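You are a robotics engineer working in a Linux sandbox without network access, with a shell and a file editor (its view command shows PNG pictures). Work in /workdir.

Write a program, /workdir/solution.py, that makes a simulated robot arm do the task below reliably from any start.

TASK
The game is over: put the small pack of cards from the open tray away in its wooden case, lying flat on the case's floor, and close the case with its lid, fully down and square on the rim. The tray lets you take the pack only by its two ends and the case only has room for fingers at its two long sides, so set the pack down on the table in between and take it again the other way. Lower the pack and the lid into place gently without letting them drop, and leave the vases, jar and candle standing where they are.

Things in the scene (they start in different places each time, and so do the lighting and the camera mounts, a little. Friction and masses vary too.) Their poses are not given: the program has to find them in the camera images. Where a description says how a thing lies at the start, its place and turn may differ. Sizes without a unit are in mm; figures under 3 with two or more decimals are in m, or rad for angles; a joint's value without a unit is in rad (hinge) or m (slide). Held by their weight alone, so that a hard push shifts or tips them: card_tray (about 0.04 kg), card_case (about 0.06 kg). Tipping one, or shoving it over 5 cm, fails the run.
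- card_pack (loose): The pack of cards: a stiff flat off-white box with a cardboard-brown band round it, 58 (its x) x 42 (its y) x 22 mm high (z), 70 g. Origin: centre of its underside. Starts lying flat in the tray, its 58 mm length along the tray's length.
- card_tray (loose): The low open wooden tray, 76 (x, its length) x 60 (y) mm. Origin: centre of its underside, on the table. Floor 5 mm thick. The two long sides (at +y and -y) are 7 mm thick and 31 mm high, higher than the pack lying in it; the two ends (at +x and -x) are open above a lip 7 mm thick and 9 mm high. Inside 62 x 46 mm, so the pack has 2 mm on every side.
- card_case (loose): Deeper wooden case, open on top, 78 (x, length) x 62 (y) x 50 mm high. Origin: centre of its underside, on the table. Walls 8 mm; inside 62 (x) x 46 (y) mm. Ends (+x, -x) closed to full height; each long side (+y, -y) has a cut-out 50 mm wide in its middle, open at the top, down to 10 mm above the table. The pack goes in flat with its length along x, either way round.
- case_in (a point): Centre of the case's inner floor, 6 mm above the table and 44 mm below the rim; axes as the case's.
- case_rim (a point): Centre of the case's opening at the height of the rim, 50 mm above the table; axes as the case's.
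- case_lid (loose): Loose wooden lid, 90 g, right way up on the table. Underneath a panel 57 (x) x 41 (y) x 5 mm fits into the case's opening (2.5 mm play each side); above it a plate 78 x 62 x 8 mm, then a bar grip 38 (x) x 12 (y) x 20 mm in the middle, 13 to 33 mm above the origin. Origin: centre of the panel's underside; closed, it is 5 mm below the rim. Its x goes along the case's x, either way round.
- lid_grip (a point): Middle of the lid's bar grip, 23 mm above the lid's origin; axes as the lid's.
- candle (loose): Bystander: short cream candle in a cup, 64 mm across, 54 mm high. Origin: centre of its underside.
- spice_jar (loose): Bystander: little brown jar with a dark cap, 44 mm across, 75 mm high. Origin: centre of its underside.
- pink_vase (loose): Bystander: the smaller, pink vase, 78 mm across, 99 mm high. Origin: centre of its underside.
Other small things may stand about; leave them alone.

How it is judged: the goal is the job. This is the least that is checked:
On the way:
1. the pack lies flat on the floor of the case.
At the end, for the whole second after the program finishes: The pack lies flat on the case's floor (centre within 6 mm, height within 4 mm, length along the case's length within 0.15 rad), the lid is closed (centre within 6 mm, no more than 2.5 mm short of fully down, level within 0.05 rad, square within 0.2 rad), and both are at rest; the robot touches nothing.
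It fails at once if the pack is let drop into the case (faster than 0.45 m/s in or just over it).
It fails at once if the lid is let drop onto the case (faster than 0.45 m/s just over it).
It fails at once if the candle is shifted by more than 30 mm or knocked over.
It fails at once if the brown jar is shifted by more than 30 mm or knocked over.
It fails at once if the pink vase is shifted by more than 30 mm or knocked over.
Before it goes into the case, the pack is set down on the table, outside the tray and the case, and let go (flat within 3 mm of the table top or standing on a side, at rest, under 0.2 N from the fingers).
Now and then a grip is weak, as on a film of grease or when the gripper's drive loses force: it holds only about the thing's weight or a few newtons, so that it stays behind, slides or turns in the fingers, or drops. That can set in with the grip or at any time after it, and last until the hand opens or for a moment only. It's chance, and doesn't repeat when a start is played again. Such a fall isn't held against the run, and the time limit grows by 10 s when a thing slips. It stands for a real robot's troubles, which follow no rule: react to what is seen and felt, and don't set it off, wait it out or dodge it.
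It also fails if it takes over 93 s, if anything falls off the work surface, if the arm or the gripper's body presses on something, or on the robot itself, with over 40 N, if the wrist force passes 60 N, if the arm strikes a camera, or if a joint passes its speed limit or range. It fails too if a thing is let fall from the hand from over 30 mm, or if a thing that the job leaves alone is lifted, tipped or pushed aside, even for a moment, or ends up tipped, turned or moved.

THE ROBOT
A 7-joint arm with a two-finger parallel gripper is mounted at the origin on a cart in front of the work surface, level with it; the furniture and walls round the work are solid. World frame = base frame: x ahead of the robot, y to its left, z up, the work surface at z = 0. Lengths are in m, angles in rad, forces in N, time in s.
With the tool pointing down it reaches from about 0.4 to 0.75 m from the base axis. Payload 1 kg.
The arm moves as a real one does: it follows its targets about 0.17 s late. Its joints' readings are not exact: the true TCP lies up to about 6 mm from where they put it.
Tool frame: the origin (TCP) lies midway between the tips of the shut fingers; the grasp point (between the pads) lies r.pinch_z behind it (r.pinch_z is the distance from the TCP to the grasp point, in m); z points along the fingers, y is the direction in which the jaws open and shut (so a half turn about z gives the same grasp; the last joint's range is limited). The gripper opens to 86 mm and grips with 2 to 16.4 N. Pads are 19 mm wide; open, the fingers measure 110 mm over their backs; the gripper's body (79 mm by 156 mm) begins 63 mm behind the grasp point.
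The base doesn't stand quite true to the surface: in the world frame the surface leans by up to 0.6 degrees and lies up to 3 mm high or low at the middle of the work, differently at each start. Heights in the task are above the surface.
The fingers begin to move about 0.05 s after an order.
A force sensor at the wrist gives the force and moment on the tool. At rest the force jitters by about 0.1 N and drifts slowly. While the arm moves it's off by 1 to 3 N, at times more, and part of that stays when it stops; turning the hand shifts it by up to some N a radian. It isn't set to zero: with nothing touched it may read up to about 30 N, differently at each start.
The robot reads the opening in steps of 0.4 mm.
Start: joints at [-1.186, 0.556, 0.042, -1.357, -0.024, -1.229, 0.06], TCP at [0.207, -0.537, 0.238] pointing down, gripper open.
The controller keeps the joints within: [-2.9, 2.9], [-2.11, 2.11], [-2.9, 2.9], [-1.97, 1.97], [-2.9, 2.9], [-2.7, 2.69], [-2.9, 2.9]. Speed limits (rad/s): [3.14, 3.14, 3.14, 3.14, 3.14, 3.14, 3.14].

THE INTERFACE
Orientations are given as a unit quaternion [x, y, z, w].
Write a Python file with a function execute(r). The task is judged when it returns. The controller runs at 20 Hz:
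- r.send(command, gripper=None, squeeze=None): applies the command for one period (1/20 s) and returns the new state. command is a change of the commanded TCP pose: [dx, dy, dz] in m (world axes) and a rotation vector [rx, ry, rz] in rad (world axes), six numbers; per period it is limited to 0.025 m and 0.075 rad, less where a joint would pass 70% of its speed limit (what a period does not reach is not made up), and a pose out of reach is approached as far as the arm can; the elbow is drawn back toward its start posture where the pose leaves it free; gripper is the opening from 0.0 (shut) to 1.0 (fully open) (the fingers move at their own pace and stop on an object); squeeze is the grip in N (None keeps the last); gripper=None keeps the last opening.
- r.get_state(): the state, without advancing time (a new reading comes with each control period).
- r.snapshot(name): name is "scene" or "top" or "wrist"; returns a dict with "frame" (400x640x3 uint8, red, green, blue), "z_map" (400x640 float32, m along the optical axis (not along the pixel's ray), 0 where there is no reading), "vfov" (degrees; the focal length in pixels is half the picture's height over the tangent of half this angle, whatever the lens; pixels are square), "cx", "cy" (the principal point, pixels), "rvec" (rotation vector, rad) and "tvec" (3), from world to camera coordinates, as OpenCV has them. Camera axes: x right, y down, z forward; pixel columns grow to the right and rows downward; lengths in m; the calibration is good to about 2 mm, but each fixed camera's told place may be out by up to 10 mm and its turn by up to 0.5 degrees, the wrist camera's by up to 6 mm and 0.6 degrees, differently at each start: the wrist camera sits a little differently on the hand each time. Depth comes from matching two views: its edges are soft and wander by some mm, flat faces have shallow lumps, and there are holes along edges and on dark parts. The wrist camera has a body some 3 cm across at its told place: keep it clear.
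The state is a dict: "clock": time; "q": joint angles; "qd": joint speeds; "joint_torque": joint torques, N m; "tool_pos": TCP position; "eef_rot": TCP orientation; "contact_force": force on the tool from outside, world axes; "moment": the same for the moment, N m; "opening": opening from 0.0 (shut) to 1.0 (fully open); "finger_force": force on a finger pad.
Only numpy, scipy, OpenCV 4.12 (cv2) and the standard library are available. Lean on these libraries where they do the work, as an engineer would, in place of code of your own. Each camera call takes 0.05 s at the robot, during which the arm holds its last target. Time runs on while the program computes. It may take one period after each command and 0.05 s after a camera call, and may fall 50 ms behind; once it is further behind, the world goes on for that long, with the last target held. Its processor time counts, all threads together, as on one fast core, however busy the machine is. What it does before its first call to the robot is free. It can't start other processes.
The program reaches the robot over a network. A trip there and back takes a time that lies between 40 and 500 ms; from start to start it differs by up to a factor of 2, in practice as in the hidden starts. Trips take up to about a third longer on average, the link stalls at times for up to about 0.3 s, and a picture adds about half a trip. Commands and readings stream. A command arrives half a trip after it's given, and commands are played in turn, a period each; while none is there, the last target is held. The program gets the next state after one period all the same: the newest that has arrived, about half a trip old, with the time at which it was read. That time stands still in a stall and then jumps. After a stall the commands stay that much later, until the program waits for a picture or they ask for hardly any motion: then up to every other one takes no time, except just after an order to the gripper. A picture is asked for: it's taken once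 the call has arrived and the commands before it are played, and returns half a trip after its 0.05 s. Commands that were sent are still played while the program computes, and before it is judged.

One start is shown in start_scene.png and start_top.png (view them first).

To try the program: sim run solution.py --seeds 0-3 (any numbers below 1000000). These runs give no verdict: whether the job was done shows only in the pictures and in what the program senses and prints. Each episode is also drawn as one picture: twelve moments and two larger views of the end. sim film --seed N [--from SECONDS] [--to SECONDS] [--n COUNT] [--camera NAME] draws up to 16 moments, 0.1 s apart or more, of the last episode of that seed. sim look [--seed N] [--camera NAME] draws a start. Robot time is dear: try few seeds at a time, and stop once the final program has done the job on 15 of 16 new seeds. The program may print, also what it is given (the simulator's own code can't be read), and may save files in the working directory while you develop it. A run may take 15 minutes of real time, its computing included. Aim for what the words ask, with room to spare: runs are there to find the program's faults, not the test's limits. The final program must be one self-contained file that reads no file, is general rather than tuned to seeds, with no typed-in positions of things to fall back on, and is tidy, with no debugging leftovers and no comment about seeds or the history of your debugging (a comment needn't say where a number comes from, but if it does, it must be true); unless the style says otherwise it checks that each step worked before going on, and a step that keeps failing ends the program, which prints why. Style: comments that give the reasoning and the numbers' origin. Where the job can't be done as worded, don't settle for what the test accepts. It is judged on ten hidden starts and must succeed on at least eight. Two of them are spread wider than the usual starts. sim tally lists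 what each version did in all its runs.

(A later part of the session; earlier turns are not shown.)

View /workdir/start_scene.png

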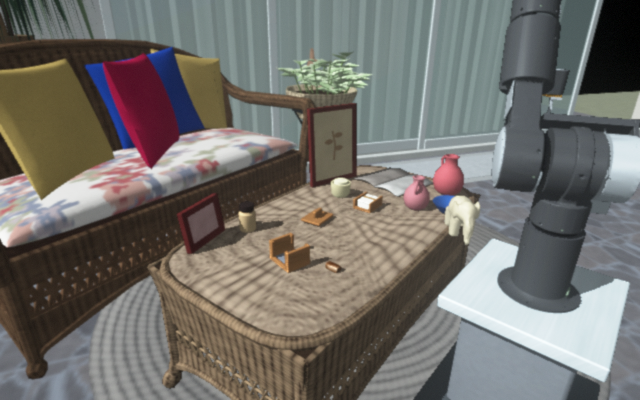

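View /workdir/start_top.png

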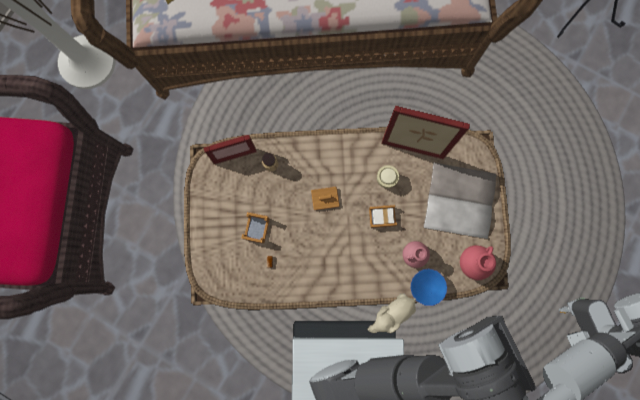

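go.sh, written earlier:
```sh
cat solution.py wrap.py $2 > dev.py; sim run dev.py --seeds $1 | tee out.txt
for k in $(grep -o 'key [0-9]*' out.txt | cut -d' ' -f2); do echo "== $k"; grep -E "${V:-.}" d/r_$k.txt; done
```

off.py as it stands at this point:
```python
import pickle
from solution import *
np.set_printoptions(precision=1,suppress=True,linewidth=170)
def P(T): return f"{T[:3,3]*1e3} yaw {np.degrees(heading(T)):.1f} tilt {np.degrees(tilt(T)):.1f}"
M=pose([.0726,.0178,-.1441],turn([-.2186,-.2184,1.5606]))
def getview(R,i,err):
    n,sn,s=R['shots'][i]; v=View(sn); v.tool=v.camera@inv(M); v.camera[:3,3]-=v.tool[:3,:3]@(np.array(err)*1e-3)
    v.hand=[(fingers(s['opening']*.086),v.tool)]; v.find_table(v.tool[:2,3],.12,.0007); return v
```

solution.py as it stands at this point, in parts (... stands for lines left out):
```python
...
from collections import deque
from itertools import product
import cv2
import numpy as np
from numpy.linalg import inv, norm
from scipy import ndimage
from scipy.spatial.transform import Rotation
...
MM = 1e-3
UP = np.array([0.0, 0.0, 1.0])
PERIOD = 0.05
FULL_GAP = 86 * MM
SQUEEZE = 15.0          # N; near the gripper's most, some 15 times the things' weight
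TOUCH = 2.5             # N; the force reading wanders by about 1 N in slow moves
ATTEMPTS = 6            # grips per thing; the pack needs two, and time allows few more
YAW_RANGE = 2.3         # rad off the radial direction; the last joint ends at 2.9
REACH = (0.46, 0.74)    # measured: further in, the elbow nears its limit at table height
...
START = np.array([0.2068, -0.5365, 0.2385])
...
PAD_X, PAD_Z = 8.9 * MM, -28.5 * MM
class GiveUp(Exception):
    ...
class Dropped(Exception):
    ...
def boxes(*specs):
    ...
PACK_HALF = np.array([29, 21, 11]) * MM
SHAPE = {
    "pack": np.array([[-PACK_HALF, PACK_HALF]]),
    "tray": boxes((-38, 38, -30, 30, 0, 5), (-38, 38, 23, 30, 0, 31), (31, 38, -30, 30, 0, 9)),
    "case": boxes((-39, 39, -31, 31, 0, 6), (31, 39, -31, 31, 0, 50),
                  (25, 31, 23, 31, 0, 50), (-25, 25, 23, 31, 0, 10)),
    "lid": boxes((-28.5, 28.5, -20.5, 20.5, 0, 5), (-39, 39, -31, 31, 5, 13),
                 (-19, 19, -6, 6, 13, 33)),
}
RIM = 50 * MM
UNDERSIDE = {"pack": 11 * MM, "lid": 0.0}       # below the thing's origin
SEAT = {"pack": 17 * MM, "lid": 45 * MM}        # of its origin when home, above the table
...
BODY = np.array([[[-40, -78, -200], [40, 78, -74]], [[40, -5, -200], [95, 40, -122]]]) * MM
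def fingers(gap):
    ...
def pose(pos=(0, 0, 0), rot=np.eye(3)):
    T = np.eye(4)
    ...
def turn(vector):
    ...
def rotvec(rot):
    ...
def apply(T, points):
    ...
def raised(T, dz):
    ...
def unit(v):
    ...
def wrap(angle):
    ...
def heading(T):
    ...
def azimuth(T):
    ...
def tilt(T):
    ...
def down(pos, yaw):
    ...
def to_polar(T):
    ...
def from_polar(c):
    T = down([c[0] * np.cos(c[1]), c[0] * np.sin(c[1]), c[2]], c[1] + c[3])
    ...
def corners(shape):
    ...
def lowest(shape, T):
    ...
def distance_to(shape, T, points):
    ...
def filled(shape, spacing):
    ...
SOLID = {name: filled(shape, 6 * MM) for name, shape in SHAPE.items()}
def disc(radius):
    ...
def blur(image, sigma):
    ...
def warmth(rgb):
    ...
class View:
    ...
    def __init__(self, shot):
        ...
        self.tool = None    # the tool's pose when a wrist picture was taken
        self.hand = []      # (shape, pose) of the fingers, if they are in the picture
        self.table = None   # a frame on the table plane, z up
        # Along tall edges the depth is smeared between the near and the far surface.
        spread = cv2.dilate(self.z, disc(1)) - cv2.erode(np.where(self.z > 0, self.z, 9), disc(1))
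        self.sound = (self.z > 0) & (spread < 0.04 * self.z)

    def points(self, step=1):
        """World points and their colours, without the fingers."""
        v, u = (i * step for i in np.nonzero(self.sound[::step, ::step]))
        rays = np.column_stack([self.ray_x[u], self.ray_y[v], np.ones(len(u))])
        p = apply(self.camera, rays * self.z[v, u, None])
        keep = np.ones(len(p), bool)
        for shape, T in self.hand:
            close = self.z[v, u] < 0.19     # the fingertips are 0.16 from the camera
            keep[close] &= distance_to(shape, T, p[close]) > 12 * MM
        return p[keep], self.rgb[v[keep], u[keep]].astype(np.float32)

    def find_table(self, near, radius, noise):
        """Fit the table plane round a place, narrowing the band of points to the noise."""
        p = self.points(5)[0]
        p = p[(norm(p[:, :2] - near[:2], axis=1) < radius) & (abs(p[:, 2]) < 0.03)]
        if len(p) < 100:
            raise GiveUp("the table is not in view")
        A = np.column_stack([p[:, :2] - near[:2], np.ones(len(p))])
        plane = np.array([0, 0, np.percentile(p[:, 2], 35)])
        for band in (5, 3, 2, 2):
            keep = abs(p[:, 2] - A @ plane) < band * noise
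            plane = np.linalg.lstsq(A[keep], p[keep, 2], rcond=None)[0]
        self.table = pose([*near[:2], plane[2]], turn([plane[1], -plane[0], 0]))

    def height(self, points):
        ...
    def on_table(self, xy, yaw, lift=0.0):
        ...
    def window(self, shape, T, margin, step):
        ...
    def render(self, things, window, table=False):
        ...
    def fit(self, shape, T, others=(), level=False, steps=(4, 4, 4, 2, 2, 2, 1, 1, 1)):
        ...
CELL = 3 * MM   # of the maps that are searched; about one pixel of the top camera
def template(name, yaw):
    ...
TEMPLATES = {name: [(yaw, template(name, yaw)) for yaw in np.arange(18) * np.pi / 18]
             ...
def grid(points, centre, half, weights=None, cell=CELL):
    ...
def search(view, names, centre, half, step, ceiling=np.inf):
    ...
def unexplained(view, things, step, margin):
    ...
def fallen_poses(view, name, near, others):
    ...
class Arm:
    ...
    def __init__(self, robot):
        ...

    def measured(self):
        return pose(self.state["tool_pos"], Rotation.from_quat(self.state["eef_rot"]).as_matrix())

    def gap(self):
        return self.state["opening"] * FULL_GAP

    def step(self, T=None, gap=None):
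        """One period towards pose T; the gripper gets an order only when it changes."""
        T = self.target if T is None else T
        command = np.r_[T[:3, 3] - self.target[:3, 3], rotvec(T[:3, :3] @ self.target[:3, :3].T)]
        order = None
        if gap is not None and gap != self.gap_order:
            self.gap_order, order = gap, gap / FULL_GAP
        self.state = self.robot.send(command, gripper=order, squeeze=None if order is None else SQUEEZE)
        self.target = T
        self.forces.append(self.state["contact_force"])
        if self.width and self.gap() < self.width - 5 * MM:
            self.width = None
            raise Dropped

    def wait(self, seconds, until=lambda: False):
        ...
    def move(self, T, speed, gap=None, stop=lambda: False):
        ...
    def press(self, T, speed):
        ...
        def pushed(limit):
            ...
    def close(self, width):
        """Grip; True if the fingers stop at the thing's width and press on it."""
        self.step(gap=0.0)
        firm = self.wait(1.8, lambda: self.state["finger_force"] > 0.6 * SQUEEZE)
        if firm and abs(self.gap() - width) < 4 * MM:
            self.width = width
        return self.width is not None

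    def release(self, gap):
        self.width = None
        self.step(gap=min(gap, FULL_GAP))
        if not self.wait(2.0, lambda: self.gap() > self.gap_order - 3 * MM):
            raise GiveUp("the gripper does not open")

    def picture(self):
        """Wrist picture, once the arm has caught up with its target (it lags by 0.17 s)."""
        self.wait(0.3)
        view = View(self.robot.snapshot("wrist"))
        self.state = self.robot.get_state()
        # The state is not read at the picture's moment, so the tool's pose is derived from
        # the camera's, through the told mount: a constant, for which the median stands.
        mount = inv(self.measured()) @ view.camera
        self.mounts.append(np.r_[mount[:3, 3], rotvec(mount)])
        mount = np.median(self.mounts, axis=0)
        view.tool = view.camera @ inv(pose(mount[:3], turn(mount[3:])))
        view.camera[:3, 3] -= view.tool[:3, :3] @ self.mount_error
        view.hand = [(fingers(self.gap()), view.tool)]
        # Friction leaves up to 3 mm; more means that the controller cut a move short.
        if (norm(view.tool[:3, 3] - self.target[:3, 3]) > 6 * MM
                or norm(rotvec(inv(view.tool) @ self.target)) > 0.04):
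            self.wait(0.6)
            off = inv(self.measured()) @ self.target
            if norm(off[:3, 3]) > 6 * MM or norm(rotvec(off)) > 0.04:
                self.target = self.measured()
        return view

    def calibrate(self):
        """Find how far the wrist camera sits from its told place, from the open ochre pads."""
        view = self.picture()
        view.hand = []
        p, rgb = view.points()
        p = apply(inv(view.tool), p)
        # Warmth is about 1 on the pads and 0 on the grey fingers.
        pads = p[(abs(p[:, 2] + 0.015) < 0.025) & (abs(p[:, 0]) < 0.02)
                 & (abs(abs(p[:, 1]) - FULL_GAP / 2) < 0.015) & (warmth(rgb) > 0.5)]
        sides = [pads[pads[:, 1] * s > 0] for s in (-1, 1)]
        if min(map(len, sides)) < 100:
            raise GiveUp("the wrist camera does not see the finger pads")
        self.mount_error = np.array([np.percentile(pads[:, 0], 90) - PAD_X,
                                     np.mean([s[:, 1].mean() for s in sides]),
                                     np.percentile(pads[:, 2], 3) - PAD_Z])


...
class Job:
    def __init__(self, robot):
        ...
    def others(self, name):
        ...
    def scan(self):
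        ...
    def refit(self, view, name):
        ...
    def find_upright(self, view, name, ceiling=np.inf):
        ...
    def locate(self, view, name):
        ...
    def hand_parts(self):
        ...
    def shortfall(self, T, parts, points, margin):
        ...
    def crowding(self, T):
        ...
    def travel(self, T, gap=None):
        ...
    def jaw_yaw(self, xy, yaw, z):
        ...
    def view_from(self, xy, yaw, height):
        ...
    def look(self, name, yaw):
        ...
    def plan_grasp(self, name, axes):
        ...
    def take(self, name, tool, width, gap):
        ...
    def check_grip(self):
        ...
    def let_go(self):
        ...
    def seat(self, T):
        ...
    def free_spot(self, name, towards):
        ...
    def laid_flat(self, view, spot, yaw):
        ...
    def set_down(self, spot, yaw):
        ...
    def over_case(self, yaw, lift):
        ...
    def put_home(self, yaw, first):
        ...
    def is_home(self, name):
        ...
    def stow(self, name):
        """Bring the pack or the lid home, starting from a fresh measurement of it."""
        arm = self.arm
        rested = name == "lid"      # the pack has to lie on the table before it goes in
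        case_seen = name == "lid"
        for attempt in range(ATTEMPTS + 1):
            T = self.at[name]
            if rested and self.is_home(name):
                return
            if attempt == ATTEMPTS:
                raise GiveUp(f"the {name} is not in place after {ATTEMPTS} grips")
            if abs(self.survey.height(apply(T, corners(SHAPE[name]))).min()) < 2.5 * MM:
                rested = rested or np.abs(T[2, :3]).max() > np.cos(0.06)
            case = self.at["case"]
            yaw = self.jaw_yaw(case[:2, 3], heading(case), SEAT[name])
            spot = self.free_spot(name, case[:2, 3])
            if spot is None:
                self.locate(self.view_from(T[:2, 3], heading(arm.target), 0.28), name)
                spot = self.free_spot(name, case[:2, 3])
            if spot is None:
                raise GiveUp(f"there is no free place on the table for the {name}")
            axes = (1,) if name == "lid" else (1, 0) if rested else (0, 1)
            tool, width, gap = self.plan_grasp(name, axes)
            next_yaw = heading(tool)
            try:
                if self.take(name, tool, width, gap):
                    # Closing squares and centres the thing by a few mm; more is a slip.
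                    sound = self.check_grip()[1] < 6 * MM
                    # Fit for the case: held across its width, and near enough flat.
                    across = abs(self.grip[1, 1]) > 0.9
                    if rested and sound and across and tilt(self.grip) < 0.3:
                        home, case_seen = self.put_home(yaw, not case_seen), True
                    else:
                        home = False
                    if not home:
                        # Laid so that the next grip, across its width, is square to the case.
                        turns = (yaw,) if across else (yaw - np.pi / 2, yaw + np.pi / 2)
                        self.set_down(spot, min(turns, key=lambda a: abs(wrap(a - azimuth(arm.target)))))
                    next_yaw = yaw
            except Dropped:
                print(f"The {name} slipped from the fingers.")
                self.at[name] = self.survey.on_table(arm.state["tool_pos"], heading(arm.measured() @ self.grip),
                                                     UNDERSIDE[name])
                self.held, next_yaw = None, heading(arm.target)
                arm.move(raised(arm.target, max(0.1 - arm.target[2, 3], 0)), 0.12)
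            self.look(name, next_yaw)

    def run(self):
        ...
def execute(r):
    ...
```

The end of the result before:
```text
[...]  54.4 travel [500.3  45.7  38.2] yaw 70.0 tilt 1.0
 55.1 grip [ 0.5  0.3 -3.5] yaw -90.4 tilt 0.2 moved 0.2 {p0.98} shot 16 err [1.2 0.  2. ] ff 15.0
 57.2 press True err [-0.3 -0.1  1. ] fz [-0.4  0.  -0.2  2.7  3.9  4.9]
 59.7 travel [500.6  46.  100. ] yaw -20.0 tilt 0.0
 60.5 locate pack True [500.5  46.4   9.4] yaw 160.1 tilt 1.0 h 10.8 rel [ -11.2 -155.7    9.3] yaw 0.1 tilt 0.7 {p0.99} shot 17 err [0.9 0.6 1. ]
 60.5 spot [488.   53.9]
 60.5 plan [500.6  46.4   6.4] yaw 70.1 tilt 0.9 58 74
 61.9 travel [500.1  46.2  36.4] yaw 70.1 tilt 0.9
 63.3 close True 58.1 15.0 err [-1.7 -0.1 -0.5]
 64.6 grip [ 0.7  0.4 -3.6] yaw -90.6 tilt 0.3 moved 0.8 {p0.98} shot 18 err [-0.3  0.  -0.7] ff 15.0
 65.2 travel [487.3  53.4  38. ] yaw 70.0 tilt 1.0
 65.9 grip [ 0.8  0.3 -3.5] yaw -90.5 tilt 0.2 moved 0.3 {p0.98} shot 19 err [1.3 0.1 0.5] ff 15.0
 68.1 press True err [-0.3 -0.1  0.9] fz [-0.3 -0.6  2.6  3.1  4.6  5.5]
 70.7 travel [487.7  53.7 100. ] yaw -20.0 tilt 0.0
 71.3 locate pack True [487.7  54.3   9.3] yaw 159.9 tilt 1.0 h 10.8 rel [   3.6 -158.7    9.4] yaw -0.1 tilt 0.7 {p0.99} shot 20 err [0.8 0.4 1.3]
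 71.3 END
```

```bash
cd /workdir; cat > a6.py <<'E'
from off import *
for k,t0,t1 in (('09101',16.6,18),('09810',16.1,17.4)):
  R=pickle.load(open(f'd/r_{k}.pkl','rb'))
  for T,s in R['log']:
    if t0<s['clock']<t1: print(round(s['clock'],2),round(T[2,3]*1e3,1),s['tool_pos']*1e3,round(s['opening']*86,1),round(s['finger_force'],1),s['contact_force'])
  print()
R=pickle.load(open(f'd/r_08289.pkl','rb'))
v=getview(R,5,[.9,2.3,-2.1]); p=unexplained(v,[(SHAPE['pack'],v.on_table((.4618,.1697),-.35,.011))],3,.01)
p=p[norm(p[:,:2]-v.tool[:2,3],axis=1)<.1]; print(len(p)); print(apply(inv(v.tool),p)[:30]*1e3)
E
python3 a6.py
```

```text
16.65 8.9 [527.3  45.4   9.5] 58.1 0.0 [  2.2 -10.3  -4.9]
16.71 8.9 [527.5  45.4   9.1] 58.1 0.0 [  2.2 -10.3  -5. ]
16.76 8.9 [527.2  45.4   8.6] 58.1 0.0 [  2.1 -10.4  -5. ]
16.8 8.9 [527.   45.4   8.3] 58.1 0.0 [  2.1 -10.5  -5.1]
16.86 8.9 [526.8  45.4   7.9] 55.9 0.0 [  2.3 -10.3  -5.2]
16.91 8.9 [526.7  45.3   7.6] 49.4 0.0 [  2.4 -10.5  -5.2]
16.96 8.9 [526.5  45.3   7.2] 42.2 15.1 [  2.2 -10.   -0.7]
17.01 8.9 [526.5  45.3   7.2] 42.2 15.0 [  1.8 -10.2  -2.7]
17.05 9.1 [526.5  45.3   7.2] 42.2 15.0 [  1.5 -10.   -0.4]
17.11 9.9 [526.5  45.3   7.2] 42.2 15.0 [  1.3 -10.   -0. ]
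17.13 11.9 [526.5  45.3   7.2] 42.2 15.0 [  1.3 -10.   -0.8]
17.2 14.9 [526.6  45.3   6.9] 42.2 3.8 [  2.4 -10.2  -5. ]
17.25 18.5 [526.3  45.3   6.8] 42.2 2.5 [  2.3 -10.2  -5.6]
17.3 22.4 [526.2  45.3   7.4] 42.2 2.3 [  2.  -10.4  -5.7]
17.35 26.2 [526.6  45.3   8.5] 42.2 2.3 [  2.1 -10.6  -6.5]
17.41 29.9 [527.1  45.3  10.9] 42.2 2.3 [  2.2 -10.7  -6.1]
17.45 32.8 [526.9  45.3  13.2] 42.2 2.3 [  2.3 -10.1  -5.2]
17.5 34.8 [526.7  45.3  16.4] 42.2 2.3 [  2.5 -10.2  -6. ]
17.56 35.7 [526.5  45.3  20.6] 41.9 2.3 [ 2.5 -9.7 -6. ]
17.6 35.9 [526.3  45.1  23.6] 31.8 0.0 [  2.1 -10.4  -5. ]
17.66 35.9 [526.   45.   27.6] 11.5 0.0 [  1.9 -10.4  -5.4]
17.71 36.2 [525.9  45.   30.4] 4.0 0.0 [ 2.6 -9.7 -5.6]
17.75 37.5 [525.7  45.1  32.1] 1.8 0.0 [  2.2 -10.1  -4.8]
17.81 40.4 [525.7  45.2  33.7] 0.4 0.0 [  2.3 -10.2  -5. ]
17.85 44.9 [525.6  45.2  34.2] 0.4 0.0 [  2.6 -10.1  -5. ]
17.91 50.4 [525.5  45.2  34.8] 0.4 0.0 [  2.5 -10.2  -5.3]
17.96 56.3 [525.3  45.2  35.5] 0.4 0.0 [  2.3 -10.1  -5.9]
17.99 62.1 [525.2  45.2  36.4] 0.4 0.0 [  2.1 -10.3  -5.8]

16.11 8.6 [582.7  73.4   9.1] 58.1 0.0 [ -0.8  -4.2 -16.8]
16.16 8.6 [582.7  73.4   8.7] 58.1 0.0 [ -0.6  -4.2 -17.1]
16.21 8.6 [582.4  73.4   8.2] 58.1 0.0 [ -0.2  -4.3 -17.2]
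16.26 8.6 [582.2  73.3   7.8] 58.1 0.0 [ -0.3  -4.3 -17.3]
16.32 8.6 [582.1  73.4   7.4] 53.1 0.0 [ -0.2  -4.3 -17.1]
16.37 8.6 [581.9  73.3   7. ] 45.5 0.0 [ -0.2  -4.4 -17. ]
16.41 8.6 [582.   73.5   6.9] 42.2 15.0 [ -0.3  -4.2 -16.6]
16.45 8.6 [582.   73.4   6.9] 42.2 15.0 [ -0.6  -4.  -14.9]
16.52 8.8 [582.   73.4   6.9] 42.2 15.0 [ -1.1  -3.8 -12.3]
16.56 9.7 [582.   73.5   6.9] 42.2 15.0 [ -1.   -3.9 -12.9]
16.62 11.6 [582.   73.5   6.5] 42.2 6.1 [ -0.3  -3.9 -17. ]
16.66 14.6 [581.8  73.5   6.2] 42.2 4.7 [  0.3  -3.9 -17.5]
16.71 18.3 [581.3  73.4   6.4] 42.2 4.5 [ -0.5  -4.3 -18. ]
16.77 22.1 [581.5  73.3   7.4] 42.2 4.4 [ -0.8  -4.6 -17.9]
16.79 26.0 [581.8  73.2   8.1] 42.2 4.4 [ -0.6  -4.8 -18.3]
16.79 29.6 [581.8  73.2   8.1] 42.2 4.4 [ -0.6  -4.8 -18.3]
16.79 32.6 [581.8  73.2   8.1] 42.2 4.4 [ -0.6  -4.8 -18.3]
16.97 34.5 [581.9  73.   18.4] 41.9 4.4 [  0.   -4.6 -18. ]
17.02 35.4 [582.1  73.   21.7] 39.0 0.2 [ -0.1  -4.5 -16.7]
17.06 35.6 [582.7  73.1  23.8] 23.8 0.0 [  0.4  -3.9 -16.8]
17.12 35.6 [581.6  73.2  25.2] 7.2 0.0 [ -0.4  -3.5 -17.8]
17.17 35.9 [580.6  73.3  26.6] 2.5 0.0 [ -1.6  -4.4 -17.9]
17.21 37.3 [580.9  73.3  28.7] 1.1 0.0 [ -0.9  -3.8 -18. ]
17.27 40.2 [581.1  73.2  31.4] 0.4 0.0 [ -0.1  -4.1 -17.1]
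17.31 44.7 [581.   73.1  32.8] 0.4 0.0 [ -0.4  -4.2 -17.1]
17.36 50.2 [581.   73.1  33.7] 0.4 0.0 [ -0.6  -3.8 -17.2]

533
[[ 98.5 -15.   89.1]
 [ 98.4 -13.4  88.5]
 [ 98.4 -11.8  88.6]
 [ 98.4 -10.2  88.1]
 [ 98.5  -8.7  89.1]
 [ 98.6  -7.2  90. ]
 [ 98.5  -5.5  89. ]
 [ 98.5  -3.9  88.7]
 [ 98.5  -2.4  89.1]
 [ 98.6  -0.9  90.1]
 [ 98.4   0.8  88.7]
 [ 98.5   2.4  89.3]
 [ 98.5   3.9  89.4]
 [ 98.5   5.5  89.5]
 [ 98.6   7.1  90.3]
 [ 98.6   8.7  89.8]
 [ 98.5  10.3  89.6]
 [ 98.7  11.8  90.8]
 [ 98.6  13.4  90.5]
 [ 98.6  15.   90.1]
 [ 97.  -21.3  88.7]
 [ 96.9 -19.7  88.1]
 [ 97.  -18.2  88.7]
 [ 97.1 -16.7  89.5]
 [ 97.  -15.   88.4]
 [ 97.  -13.5  89.3]
 [ 97.  -11.9  89.3]
 [ 97.1 -10.4  89.5]
 [ 97.   -8.7  89.1]
 [ 97.1  -7.3  90.1]]
```

```bash
cd /workdir; cat > a6.py <<'E'
from off import *
R=pickle.load(open(f'd/r_08289.pkl','rb'))
v=getview(R,5,[.9,2.3,-2.1]); p=unexplained(v,[(SHAPE['pack'],v.on_table((.4618,.1697),-.35,.011))],3,.01)
q=apply(inv(v.tool),p); q=q[(abs(q[:,0])<.05)&(abs(q[:,1])<.085)]; print(len(q)); print(q[:30]*1e3)
cv2.imwrite('m.png',np.hstack([v.rgb[...,::-1],cv2.applyColorMap(np.clip(v.z/.35*255,0,255).astype('u1'),cv2.COLORMAP_TURBO)]))
E
python3 a6.py
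```

View /workdir/m.png

```text
28
[[-45.3  83.  100.5]
 [ 18.5  65.5 -80.8]
 [ 18.4  66.1 -80.7]
 [ 19.3  65.8 -81.8]
 [ 19.   66.6 -81.4]
 [ 18.7  67.4 -81.1]
 [ 18.3  68.4 -80.6]
 [ 19.   68.2 -81.4]
 [ 18.9  68.8 -81.3]
 [ 18.9  69.4 -81.3]
 [ 18.8  70.  -81.2]
 [ 19.3  70.1 -81.7]
 [ 18.   71.9 -80.3]
 [ 19.1  71.9 -81.5]
 [ 19.3  64.3 -82.4]
 [ 18.3  65.8 -81.3]
 [ 18.3  66.2 -81.4]
 [ 19.   66.2 -82.1]
 [ 19.   66.7 -82.1]
 [ 18.   68.2 -80.9]
 [ 19.   67.8 -82.1]
 [ 19.3  67.9 -82.5]
 [ 17.6  70.2 -80.5]
 [ 18.7  69.7 -81.7]
 [ 17.9  70.9 -80.9]
 [ 19.1  70.3 -82.2]
 [ 18.2  71.8 -81.2]
 [ 19.5  70.9 -82.6]]
```

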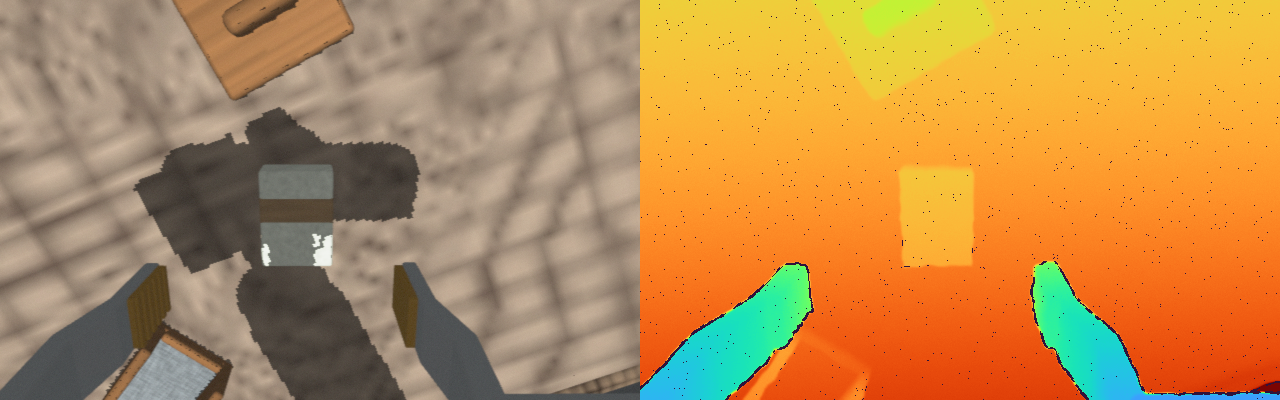

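```bash
cd /workdir; python3 - <<'E'
s=open('solution.py').read()
a=s.index("    def points(self, step=1):"); b=s.index("    def find_table")
s=s[:a]+'''    def mask_hand(self, gap):
        """Leave the gripper out of the picture's points: the fingers, and its body close by."""
        self.hand = [(fingers(gap), self.tool)]
        w = self.window(*self.hand[0], 10, 1)
        self.sound[w] &= cv2.dilate((self.render(self.hand, w) < 9).astype(np.uint8), disc(5)) == 0
        self.sound &= self.z > 0.1

    def points(self, step=1):
        """World points and their colours."""
        v, u = (i * step for i in np.nonzero(self.sound[::step, ::step]))
        rays = np.column_stack([self.ray_x[u], self.ray_y[v], np.ones(len(u))])
        return apply(self.camera, rays * self.z[v, u, None]), self.rgb[v, u].astype(np.float32)

'''+s[b:]
s=s.replace("    def picture(self):","    def picture(self, with_hand=False):")
s=s.replace("        view.hand = [(fingers(self.gap()), view.tool)]\n","        if not with_hand:\n            view.mask_hand(self.gap())\n")
s=s.replace("        view = self.picture()\n        view.hand = []\n","        view = self.picture(with_hand=True)\n")
s=s.replace('''                    sound = self.check_grip()[1] < 6 * MM
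''','''                    sound = self.check_grip()[1] < 6 * MM and arm.firm()
''')
s=s.replace('''        firm = self.wait(1.8, lambda: self.state["finger_force"] > 0.6 * SQUEEZE)
        if firm and abs''','''        if self.wait(1.8, self.firm) and abs''')
s=s.replace('''    def step(self, T=None''','''    def firm(self):
        return self.state["finger_force"] > 0.5 * SQUEEZE

    def step(self, T=None''')
open('solution.py','w').write(s)
s=open('off.py').read()
s=s.replace("v.hand=[(fingers(s['opening']*.086),v.tool)]","v.mask_hand(s['opening']*.086)")
open('off.py','w').write(s)
E
V='locate|grip|press|close|plan' bash go.sh 3-8 | cut -c1-190
```

```text
seed 3: ran (45.94 s, 1.07 s of it while the program computed)
  peaks (forces smoothed over 0.04 s; joint_speed as a share of its limit): {'wrist_N': 8.63, 'joint_speed': 0.47}
  printed:
    Done: the pack is in the case and the lid is closed.
    key 08289 [' 29.6 HOME pack', ' 44.4 HOME lid', ' 44.4 END']
seed 4: ran (45.29 s, 0.79 s of it while the program computed)
  peaks (forces smoothed over 0.04 s; joint_speed as a share of its limit): {'wrist_N': 9.03, 'joint_speed': 0.5}
  printed:
    Done: the pack is in the case and the lid is closed.
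    key 09129 [' 28.7 HOME pack', ' 43.8 HOME lid', ' 43.8 END']
seed 5: ran (45.77 s, 0.9 s of it while the program computed)
  peaks (forces smoothed over 0.04 s; joint_speed as a share of its limit): {'wrist_N': 10.4, 'joint_speed': 0.43}
  printed:
    Done: the pack is in the case and the lid is closed.
    key 08893 [' 30.5 HOME pack', ' 44.2 HOME lid', ' 44.2 END']
seed 6: ran (45.08 s, 0.97 s of it while the program computed)
  peaks (forces smoothed over 0.04 s; joint_speed as a share of its limit): {'wrist_N': 10.48, 'joint_speed': 0.35}
  printed:
    Done: the pack is in the case and the lid is closed.
    key 05577 [' 30.4 HOME pack', ' 43.6 HOME lid', ' 43.6 END']
seed 7: ran (47.66 s, 0.69 s of it while the program computed)
  peaks (forces smoothed over 0.04 s; joint_speed as a share of its limit): {'wrist_N': 7.46, 'joint_speed': 0.43}
  printed:
    Done: the pack is in the case and the lid is closed.
    key 06357 [' 30.0 HOME pack', ' 46.2 HOME lid', ' 46.2 END']
seed 8: ran (46.06 s, 0.63 s of it while the program computed)
  peaks (forces smoothed over 0.04 s; joint_speed as a share of its limit): {'wrist_N': 18.27, 'joint_speed': 0.41}
  printed:
    Done: the pack is in the case and the lid is closed.
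    key 08282 [' 30.8 HOME pack', ' 44.5 HOME lid', ' 44.5 END']
seed 3 drawn, picture: /workdir/pics/film_16_3.png
seed 4 drawn, picture: /workdir/pics/film_16_4.png
seed 5 drawn, picture: /workdir/pics/film_16_5.png
seed 6 drawn, picture: /workdir/pics/film_16_6.png
seed 7 drawn, picture: /workdir/pics/film_16_7.png
seed 8 drawn, picture: /workdir/pics/film_16_8.png
6 run
== 08289
  4.9 locate pack True [374.1 302.   13.9] yaw 122.6 tilt 0.8 h 15.8 rel [ 194.9 -352.7   15.8] yaw -37.4 tilt 0.7 {p0.98} shot 2 err [-0.3 -1.6  1.5]
  4.9 plan [374.2 302.   10.9] yaw 32.6 tilt 0.8 58 74
  7.1 close True 58.1 15.0 err [-0.7 -0.6 -0.2]
  8.6 grip [ 0.7  0.2 -3. ] yaw -90.5 tilt 0.1 moved 0.6 {p0.99} shot 3 err [-0.2 -0.1 -0.3] ff 15.0
 10.7 grip [ 0.7  0.4 -3.1] yaw -90.3 tilt 0.2 moved 0.4 {p0.99} shot 4 err [0.1 0.  0.4] ff 15.0
 12.9 press True err [-0.1 -0.1  0.9] fz [-0.6 -0.7  1.3  2.5  4.4  4.9]
 16.2 locate pack True [446.8 205.    9.3] yaw 159.8 tilt 1.3 h 10.8 rel [  93.5 -286.5   10.3] yaw -0.2 tilt 1.1 {p0.99} shot 5 err [0.7 0.9 1.8]
 16.2 plan [446.9 205.1   6.3] yaw -20.2 tilt 1.0 42 58
 18.0 close True 41.9 15.0 err [-0.3  0.  -0.4]
 19.3 grip [-0.1  0.3 -3.4] yaw 179.8 tilt 0.3 moved 0.6 {p0.99} shot 6 err [-0.5 -0.9 -0.8] ff 15.0
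 22.1 grip [-0.1  0.2 -3.6] yaw -179.9 tilt 0.2 moved 0.4 {p0.97} shot 7 err [1.1 0.7 0.2] ff 15.0
 23.9 grip [ 0.   0.3 -3.6] yaw 179.9 tilt 0.2 moved 0.2 {p0.99} shot 8 err [0.3 0.  0.1] ff 15.0
 25.1 press False err [0.2 0.5 0.3] fz [-0.6 -0.5 -0.5 -0.3 -0.6 -0.5]
 27.1 press True err [ 0.1 -0.1  1.3] fz [-0.4 -0.5 -0.5  2.7  5.7  7.2]
 29.6 locate pack True [433.5 -99.5  14.2] yaw 161.5 tilt 1.1 h 16.8 rel [-0.8 -0.5 16.8] yaw -0.3 tilt 0.2 {p0.99} shot 9 err [-0.6  0.2 -1.2]
 32.1 locate lid True [572.2 146.4  -0.8] yaw 98.7 tilt 0.6 h -0.4 rel [ -55.5 -277.3   -1.5] yaw -63.1 tilt 0.2 {l0.96} shot 10 err [0.4 0.5 1.6]
 32.1 plan [572.  146.3  16.2] yaw 98.7 tilt 0.7 12 28
 34.0 close True 11.9 15.0 err [-1.2 -0.3 -0.5]
 35.2 grip [-0.2  0.  16.3] yaw 0.6 tilt 0.6 moved 1.0 {l0.94} shot 11 err [-0.4  0.1 -0.9] ff 15.0
 38.3 grip [-0.1  0.  16.3] yaw 0.4 tilt 0.5 moved 0.3 {l0.95} shot 12 err [2.4 1.9 0.5] ff 15.0
 40.0 grip [-0.   0.1 16.3] yaw 0.6 tilt 0.6 moved 0.2 {l0.94} shot 13 err [ 0.2 -0.1  0.2] ff 15.0
 41.4 press False err [-0.1 -0.1  0.3] fz [-0.4 -0.3 -0.3 -0.5 -0.6 -0.8]
 42.3 press True err [ 0.1 -0.2  1. ] fz [-0.5 -0.8 -0.7  2.2  2.7  4.8]
 44.4 locate lid True [ 432.8 -100.4   42. ] yaw -17.8 tilt 1.0 h 44.6 rel [-0.8  0.1 44.6] yaw -179.9 tilt 0.2 {l0.95} shot 14 err [-0.5  0.1  0.6]
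== 09129
  3.6 locate pack True [573.2  -7.4  20.1] yaw 64.0 tilt 0.1 h 15.8 rel [-242.3  310.5   21.4] yaw -96.0 tilt 0.7 {p0.99} shot 2 err [-0.4 -1.   1.1]
  3.6 plan [573.2  -7.4  17.1] yaw -26.0 tilt 0.1 58 74
  5.8 close True 58.1 15.0 err [-2.2  0.1 -0.8]
  7.3 grip [ 1.8  0.1 -3.5] yaw -89.9 tilt 0.3 moved 0.4 {p0.99} shot 3 err [-0.3  0.  -0.5] ff 15.0
 10.1 grip [ 1.8 -0.4 -3.4] yaw -89.8 tilt 0.2 moved 0.6 {p0.99} shot 4 err [-2.5 -0.7 -0.3] ff 15.0
 12.3 press True err [-0.1  0.1  0.7] fz [-4.8 -4.1 -2.9 -1.1 -0.8  0.1]
 15.3 locate pack True [486.4  69.6  15.4] yaw 159.6 tilt 0.0 h 10.9 rel [-134.5  267.8   15.7] yaw -0.4 tilt 0.7 {p1.00} shot 5 err [0.9 0.7 2.6]
 15.3 plan [486.4  69.6  12.4] yaw -20.4 tilt 0.1 42 58
 17.1 close True 42.2 15.1 err [-0.3  0.1 -0.6]
 18.3 grip [-0.  -0.1 -3.2] yaw 179.7 tilt 0.3 moved 0.7 {p0.99} shot 6 err [-0.7 -1.  -0.4] ff 15.0
 21.1 grip [ 0.1  0.1 -3.3] yaw 179.8 tilt 0.4 moved 0.3 {p0.99} shot 7 err [ 0.9 -1.1  1.3] ff 15.0
 22.9 grip [ 0.   0.  -3.6] yaw 179.7 tilt 0.3 moved 0.3 {p0.98} shot 8 err [ 0.2  0.2 -0.3] ff 15.0
 24.4 press False err [0.1 0.1 0.3] fz [-4.7 -4.7 -4.8 -4.7 -4.8 -4.8]
 26.4 press True err [0.1 0.1 1.2] fz [-4.6 -3.9 -2.9 -1.5 -0.6  0.2]
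 28.7 locate pack True [453.4 369.6  21.1] yaw 163.0 tilt 0.2 h 17.0 rel [-0.9 -0.5 17. ] yaw -0.0 tilt 0.0 {p0.99} shot 9 err [-0.4  0.  -0.8]
 31.0 locate lid True [642.6 101.4   3.2] yaw 85.5 tilt 0.1 h -0.3 rel [-260.2  200.9    0.2] yaw -77.5 tilt 0.2 {l0.96} shot 10 err [1.1 0.8 3.8]
 31.0 plan [642.6 101.4  20.2] yaw 85.5 tilt 0.3 12 28
 32.7 close True 11.9 15.0 err [-0.7 -0.1 -0.2]
 33.8 grip [-0.  -0.3 17. ] yaw -0.2 tilt 0.6 moved 0.7 {l0.94} shot 11 err [-0.1 -0.  -0.6] ff 15.0
 37.5 grip [-0.  -0.2 16.7] yaw 0.0 tilt 0.6 moved 0.5 {l0.95} shot 12 err [0.2 0.3 1.2] ff 15.0
 39.3 grip [-0.  -0.2 16.4] yaw -0.0 tilt 0.6 moved 0.3 {l0.95} shot 13 err [-0.2 -0.2 -1.4] ff 15.0
 40.8 press False err [0.1 0.  0.3] fz [-5.2 -5.  -5.2 -5.  -5.  -5.1]
 41.8 press True err [0.4 0.1 1.3] fz [-4.3 -3.5 -2.7 -1.  -0.9  0.8]
 43.8 locate lid True [453.2 369.2  48.8] yaw -16.2 tilt 0.2 h 44.7 rel [-1.1 -0.1 44.7] yaw -179.6 tilt 0.2 {l0.95} shot 14 err [0.4 1.  0.8]
== 08893
  4.6 locate pack True [468.6 259.5  18.7] yaw 79.1 tilt 0.7 h 15.7 rel [ 155.6 -286.4   16.4] yaw -80.9 tilt 0.9 {p0.97} shot 2 err [-0.3 -1.1  1.8]
  4.6 plan [468.6 259.6  15.7] yaw -10.9 tilt 0.7 58 74
  6.8 close True 58.1 15.0 err [-1.7 -0.8 -0.8]
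  8.3 grip [ 1.4  0.2 -2.8] yaw -89.8 tilt 0.3 moved 1.1 {p0.97} shot 3 err [-0.3 -0.2 -0.4] ff 15.0
 10.9 grip [ 1.3  0.2 -2.6] yaw -89.7 tilt 0.3 moved 0.2 {p0.97} shot 4 err [-2.4 -1.  -0.2] ff 15.0
 13.0 press False err [-0.2 -0.1  0.4] fz [-3.1 -3.5 -3.6 -3.7 -3.1 -3. ]
 13.7 press False err [-0.   0.2  0.4] fz [-1.9 -1.7 -1.3 -0.8 -1.2 -1.1]
 17.0 locate pack True [486.4 131.5  12.3] yaw 159.5 tilt 0.6 h 10.8 rel [  95.  -172.2   10.8] yaw -0.5 tilt 0.9 {p0.98} shot 5 err [0.8 0.6 1.9]
 17.0 plan [486.4 131.5   9.3] yaw -20.5 tilt 0.6 42 58
 18.8 close True 41.9 15.0 err [-0.3 -0.1 -0.7]
 20.1 grip [-0.7  0.  -3. ] yaw 179.6 tilt 0.3 moved 1.4 {p0.98} shot 6 err [-0.7 -1.  -0.4] ff 15.0
 22.4 grip [-0.5 -0.1 -3.1] yaw 179.7 tilt 0.2 moved 0.4 {p0.97} shot 7 err [1.  0.5 0.6] ff 15.0
 24.4 grip [-0.4 -0.1 -3.1] yaw 179.7 tilt 0.3 moved 0.1 {p0.97} shot 8 err [ 0.4 -0.3  0.1] ff 15.0
 25.9 press False err [ 0.1 -0.   0.3] fz [-3.8 -3.5 -3.6 -3.5 -3.5 -3.6]
 28.0 press True err [-0.1 -0.   0.5] fz [-3.7 -3.8 -2.3 -1.1 -1.2 -0.3]
 30.5 locate pack True [517.7 -65.7  16.5] yaw 155.5 tilt 0.5 h 16.7 rel [-0.8  0.  16.7] yaw -0.3 tilt 0.0 {p0.99} shot 9 err [-0.6 -0.2 -0.5]
 32.2 locate lid True [661.7 127.4   1.2] yaw -6.5 tilt 0.7 h -0.4 rel [ -52.9 -235.    -0.6] yaw -162.3 tilt 0.2 {l0.95} shot 10 err [ 0.1 -3.8  1.4]
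 32.2 plan [661.5 127.3  18.2] yaw -6.5 tilt 0.6 12 28
 33.9 close True 11.9 15.0 err [0.2 0.3 0.3]
 35.2 grip [-0.7 -0.2 18. ] yaw 0.9 tilt 0.9 moved 1.9 {l0.93} shot 11 err [-0.8 -1.6 -1.2] ff 15.0
 37.9 grip [-0.6 -0.2 17.9] yaw 0.8 tilt 0.8 moved 0.2 {l0.95} shot 12 err [1.9 1.2 0.6] ff 15.0
 39.8 grip [-0.6 -0.2 17.9] yaw 1.0 tilt 0.8 moved 0.2 {l0.94} shot 13 err [ 0.8 -0.2  0.6] ff 15.0
 41.0 press False err [-0.2 -0.   0.3] fz [-3.3 -3.3 -3.  -3.2 -3.1 -3.3]
 42.1 press True err [ 0.3 -0.2  0.5] fz [-2.  -1.  -1.1 -0.6 -0.7 -0.3]
 44.2 locate lid True [517.4 -66.3  44.1] yaw -22.9 tilt 0.5 h 44.3 rel [-1.5  0.1 44.3] yaw -179.0 tilt 0.2 {l0.95} shot 14 err [ 0.8 -0.5  1.4]
== 05577
  3.9 locate pack True [443.3   8.1  19.9] yaw 87.9 tilt 0.2 h 15.8 rel [ 53.8 376.3  17.9] yaw -82.1 tilt 0.4 {p0.99} shot 2 err [-1.  -0.9  1.5]
  3.9 plan [443.2   8.1  16.9] yaw -2.1 tilt 0.4 58 74
  6.1 close True 58.1 15.0 err [ 0.2 -0.   0.2]
  7.5 grip [-1.   0.4 -2.7] yaw -90.3 tilt 0.2 moved 1.1 {p0.98} shot 3 err [-0.5 -0.1 -0.5] ff 15.0
 10.3 grip [-1.1  0.3 -2.8] yaw -90.4 tilt 0.3 moved 0.3 {p0.98} shot 4 err [0.  0.1 0.2] ff 15.0
 12.5 press True err [-0.1 -0.1  0.9] fz [1.3 1.2 1.2 5.4 7.2 8. ]
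 16.0 locate pack True [475.8 130.5  15.1] yaw 170.2 tilt 0.4 h 10.9 rel [ 43.  250.1  13.7] yaw 0.2 tilt 0.7 {p1.00} shot 5 err [0.9 0.7 2.2]
 16.0 plan [475.8 130.5  12.1] yaw -9.8 tilt 0.4 42 58
 17.9 close True 41.9 15.0 err [-0.5 -0.  -0.9]
 19.4 grip [ 0.1  0.3 -3.8] yaw 179.7 tilt 0.3 moved 0.7 {p0.99} shot 6 err [-0.5 -1.1 -0.6] ff 15.0
 22.2 grip [ 0.2  0.4 -3.8] yaw -180.0 tilt 0.3 moved 0.3 {p0.99} shot 7 err [-0.4 -0.5  0.6] ff 15.0
 24.3 grip [ 0.2  0.2 -4.2] yaw 179.8 tilt 0.3 moved 0.4 {p0.99} shot 8 err [ 0.3  0.1 -0.6] ff 15.0
 25.7 press False err [0.  0.  0.3] fz [1.6 1.3 1.3 1.2 1.3 1.2]
 27.8 press True err [0.4 0.1 1.6] fz [1.3 3.1 2.4 4.5 5.5 5.7]
 30.4 locate pack True [564.9 366.7  21. ] yaw 170.8 tilt 0.4 h 17.0 rel [-0.9 -0.3 17. ] yaw 0.0 tilt 0.1 {p0.99} shot 9 err [-0.2 -0.1 -0.9]
 31.9 locate lid True [616.8 214.2   3.1] yaw 6.1 tilt 0.3 h -0.3 rel [-76.7 142.1   0.2] yaw -164.7 tilt 0.2 {l0.96} shot 10 err [0.8 1.5 1.5]
 31.9 plan [616.8 214.1  20.1] yaw 6.1 tilt 0.4 12 28
 33.7 close True 11.9 15.0 err [-0.4 -0.1 -0. ]
 35.0 grip [ 0.2  0.  17.1] yaw 0.5 tilt 0.6 moved 0.9 {l0.95} shot 11 err [-0.4 -0.4 -0.9] ff 15.0
 37.3 grip [ 0.3  0.1 16.9] yaw 0.3 tilt 0.5 moved 0.4 {l0.95} shot 12 err [ 1.  -0.4  0.3] ff 15.0
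 39.3 grip [ 0.5  0.1 16.9] yaw 0.4 tilt 0.5 moved 0.3 {l0.95} shot 13 err [0.3 0.4 0.3] ff 15.0
 40.5 press False err [-0.1 -0.1  0.2] fz [1.5 1.3 1.5 0.8 1.2 1. ]
 41.5 press True err [0.4 0.2 1.2] fz [1.6 2.4 3.3 4.4 4.2 4.7]
 43.6 locate lid True [564.8 366.9  48.7] yaw -9.0 tilt 0.3 h 44.7 rel [-0.9  0.1 44.7] yaw -179.6 tilt 0.2 {l0.95} shot 14 err [0.7 0.3 1.6]
== 06357
  4.5 locate pack True [407.8 242.3  18.8] yaw 93.6 tilt 0.3 h 15.9 rel [-15.3 411.1  17.5] yaw 73.6 tilt 0.6 {p0.99} shot 2 err [-0.3 -1.2  1.8]
  4.5 plan [407.8 242.3  15.8] yaw 3.6 tilt 0.6 58 74
  6.7 close True 58.1 15.0 err [-1.2 -0.7 -0.4]
  8.0 grip [ 1.7  0.1 -3.7] yaw -90.4 tilt 0.3 moved 0.8 {p0.98} shot 3 err [-0.2 -0.  -0.3] ff 15.0
 11.0 grip [ 1.7 -0.1 -3.8] yaw -90.4 tilt 0.4 moved 0.3 {p0.98} shot 4 err [-0.  -0.   0.4] ff 15.0
 13.2 press True err [-0.  -0.1  1. ] fz [0.7 0.7 0.7 3.7 4.8 6.2]
 16.7 locate pack True [470.7 139.2  13.6] yaw -159.6 tilt 0.4 h 10.9 rel [  8.4 292.7  12.4] yaw -179.6 tilt 0.3 {p0.99} shot 5 err [0.8 0.9 2.4]
 16.7 plan [470.7 139.2  10.6] yaw 20.4 tilt 0.4 42 58
 18.4 close True 42.2 15.1 err [-0.3  0.1 -0.4]
 19.6 grip [ 0.1 -0.  -3.5] yaw 179.6 tilt 0.2 moved 0.3 {p0.98} shot 6 err [-0.6 -0.9 -0.7] ff 15.0
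 22.3 grip [ 0.2 -0.2 -3.5] yaw 179.8 tilt 0.3 moved 0.3 {p0.98} shot 7 err [0.5 1.  1.1] ff 15.0
 24.2 grip [ 0.2 -0.1 -3.5] yaw 179.7 tilt 0.3 moved 0.2 {p0.98} shot 8 err [ 0.6  0.  -0.1] ff 15.0
 25.7 press False err [ 0.1 -0.1  0.4] fz [1.1 1.1 1.3 1.2 1.1 1. ]
 27.7 press True err [ 0.  -0.1  1.2] fz [0.5 0.4 2.3 4.4 4.8 5.8]
 30.0 locate pack True [ 559.4 -141.5   17.8] yaw -163.9 tilt 0.3 h 16.9 rel [ 0.7 -0.3 16.9] yaw 179.6 tilt 0.0 {p0.99} shot 9 err [-0.3 -0.1 -0.8]
 31.9 locate lid True [638.4 179.1   3.5] yaw 85.7 tilt 0.9 h -0.3 rel [167.1 284.7   1.8] yaw 69.2 tilt 0.5 {l0.97} shot 10 err [ 0.9 -0.3  1.4]
 31.9 plan [638.1 179.   20.5] yaw 85.7 tilt 0.7 12 28
 33.6 close True 11.9 15.0 err [-1.9 -0.4 -1.1]
 34.8 grip [ 0.8 -0.4 15.8] yaw -0.0 tilt 0.7 moved 0.6 {l0.95} shot 11 err [-0.2 -0.1 -0.8] ff 13.8
 38.2 grip [ 0.8 -0.3 15.8] yaw -0.0 tilt 0.7 moved 0.1 {l0.95} shot 12 err [-0.1 -0.3  0.1] ff 13.8
 40.0 grip [ 0.8 -0.3 15.8] yaw -0.0 tilt 0.7 moved 0.1 {l0.94} shot 13 err [ 0.5  0.1 -0.2] ff 13.8
 41.5 press False err [ 0.1 -0.1  0.3] fz [0.4 0.5 0.5 0.5 0.5 0.4]
 43.1 press False err [ 0.5 -0.1  0.4] fz [2.6 2.6 2.4 2.4 2.6 2.8]
 43.9 press False err [-0.  -0.3  0.2] fz [2.  2.2 2.3 2.5 2.5 2.3]
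 46.2 locate lid True [ 560.5 -146.    45.6] yaw 16.4 tilt 0.5 h 44.7 rel [ 0.1 -1.  44.7] yaw -0.3 tilt 0.1 {l0.96} shot 14 err [ 0.9 -1.2  2.2]
== 08282
  4.8 locate pack True [ 437.6 -132.7   17.3] yaw 83.4 tilt 0.8 h 15.8 rel [ 24.2 461.   16.3] yaw -86.6 tilt 0.6 {p0.98} shot 2 err [-0.1 -1.   1.2]
  4.8 plan [ 437.6 -132.7   14.3] yaw -6.6 tilt 0.5 58 74
  6.9 close True 58.1 15.1 err [-1.   0.3 -0.1]
  8.3 grip [-0.2  0.1 -2.7] yaw -90.2 tilt 0.3 moved 1.6 {p0.98} shot 3 err [-0.1  0.1 -0.3] ff 15.0
 11.3 grip [-0.3  0.3 -2.8] yaw -90.0 tilt 0.3 moved 0.3 {p0.97} shot 4 err [-0.1 -0.1 -0.8] ff 15.0
 13.5 press True err [ 0.2 -0.   0.9] fz [10.1 14.1 12.9 15.9 17.8 20. ]
 16.7 locate pack True [491.1 -10.6  11.9] yaw -9.9 tilt 0.3 h 10.9 rel [ -7.3 331.5  11.4] yaw -179.9 tilt 0.5 {p1.00} shot 5 err [ 2.1 -1.4  1.5]
 16.7 plan [491.1 -10.6   8.9] yaw -9.9 tilt 0.4 42 58
 18.6 close True 41.9 15.0 err [-2.2 -0.  -0.6]
 20.0 grip [ 1.7  0.3 -3.4] yaw -0.5 tilt 0.2 moved 0.9 {p0.99} shot 6 err [-0.1  0.  -0.5] ff 15.0
 23.0 grip [ 1.9  0.2 -3.5] yaw -0.1 tilt 0.3 moved 0.4 {p0.99} shot 7 err [ 1.  -2.3  0.5] ff 15.0
 24.9 grip [ 1.9  0.1 -3.6] yaw -0.1 tilt 0.3 moved 0.1 {p0.98} shot 8 err [1.  0.5 0.7] ff 15.0
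 26.2 press False err [ 0.2 -0.1  0.2] fz [10.9 10.7 10.9 10.9 10.9 10.8]
 28.3 press True err [ 0.7 -0.3  1.1] fz [10.8 11.7 12.7 13.6 14.1 14.6]
 30.8 locate pack True [544.3 317.4  17.7] yaw -7.4 tilt 0.2 h 16.8 rel [-1.2 -0.  16.8] yaw 179.9 tilt 0.1 {p0.99} shot 9 err [-0.6  0.5 -1.1]
 32.4 locate lid True [612.8 173.9   0.4] yaw 121.9 tilt 0.3 h -0.4 rel [-87.5 133.4  -0.8] yaw -50.7 tilt 0.1 {l0.95} shot 10 err [ 1.3 -0.8  3.4]
 32.4 plan [612.8 174.   17.4] yaw -58.1 tilt 0.2 12 28
 34.4 close True 11.9 15.0 err [ 0.  -0.1 -0.6]
 35.6 grip [-0.5 -0.  16.5] yaw -180.0 tilt 0.7 moved 0.8 {l0.94} shot 11 err [-0.8 -0.2 -1. ] ff 15.0
 37.9 grip [-0.4 -0.1 16.6] yaw -179.9 tilt 0.7 moved 0.2 {l0.94} shot 12 err [1.5 1.1 1.1] ff 15.0
 39.8 grip [-0.4  0.  16.7] yaw -179.8 tilt 0.6 moved 0.2 {l0.95} shot 13 err [-0.3 -0.6 -0.1] ff 15.0
 41.2 press False err [ 0.  -0.   0.2] fz [10.2 10.3 10.5 10.5 10.4 10.4]
 42.3 press True err [0.5 0.2 0.8] fz [11.3 12.5 12.8 13.5 13.6 13.6]
 44.5 locate lid True [544.3 317.5  45.3] yaw 172.6 tilt 0.3 h 44.5 rel [-1.4  0.8 44.5] yaw -0.3 tilt 0.2 {l0.94} shot 14 err [0.8 0.5 2. ]
```

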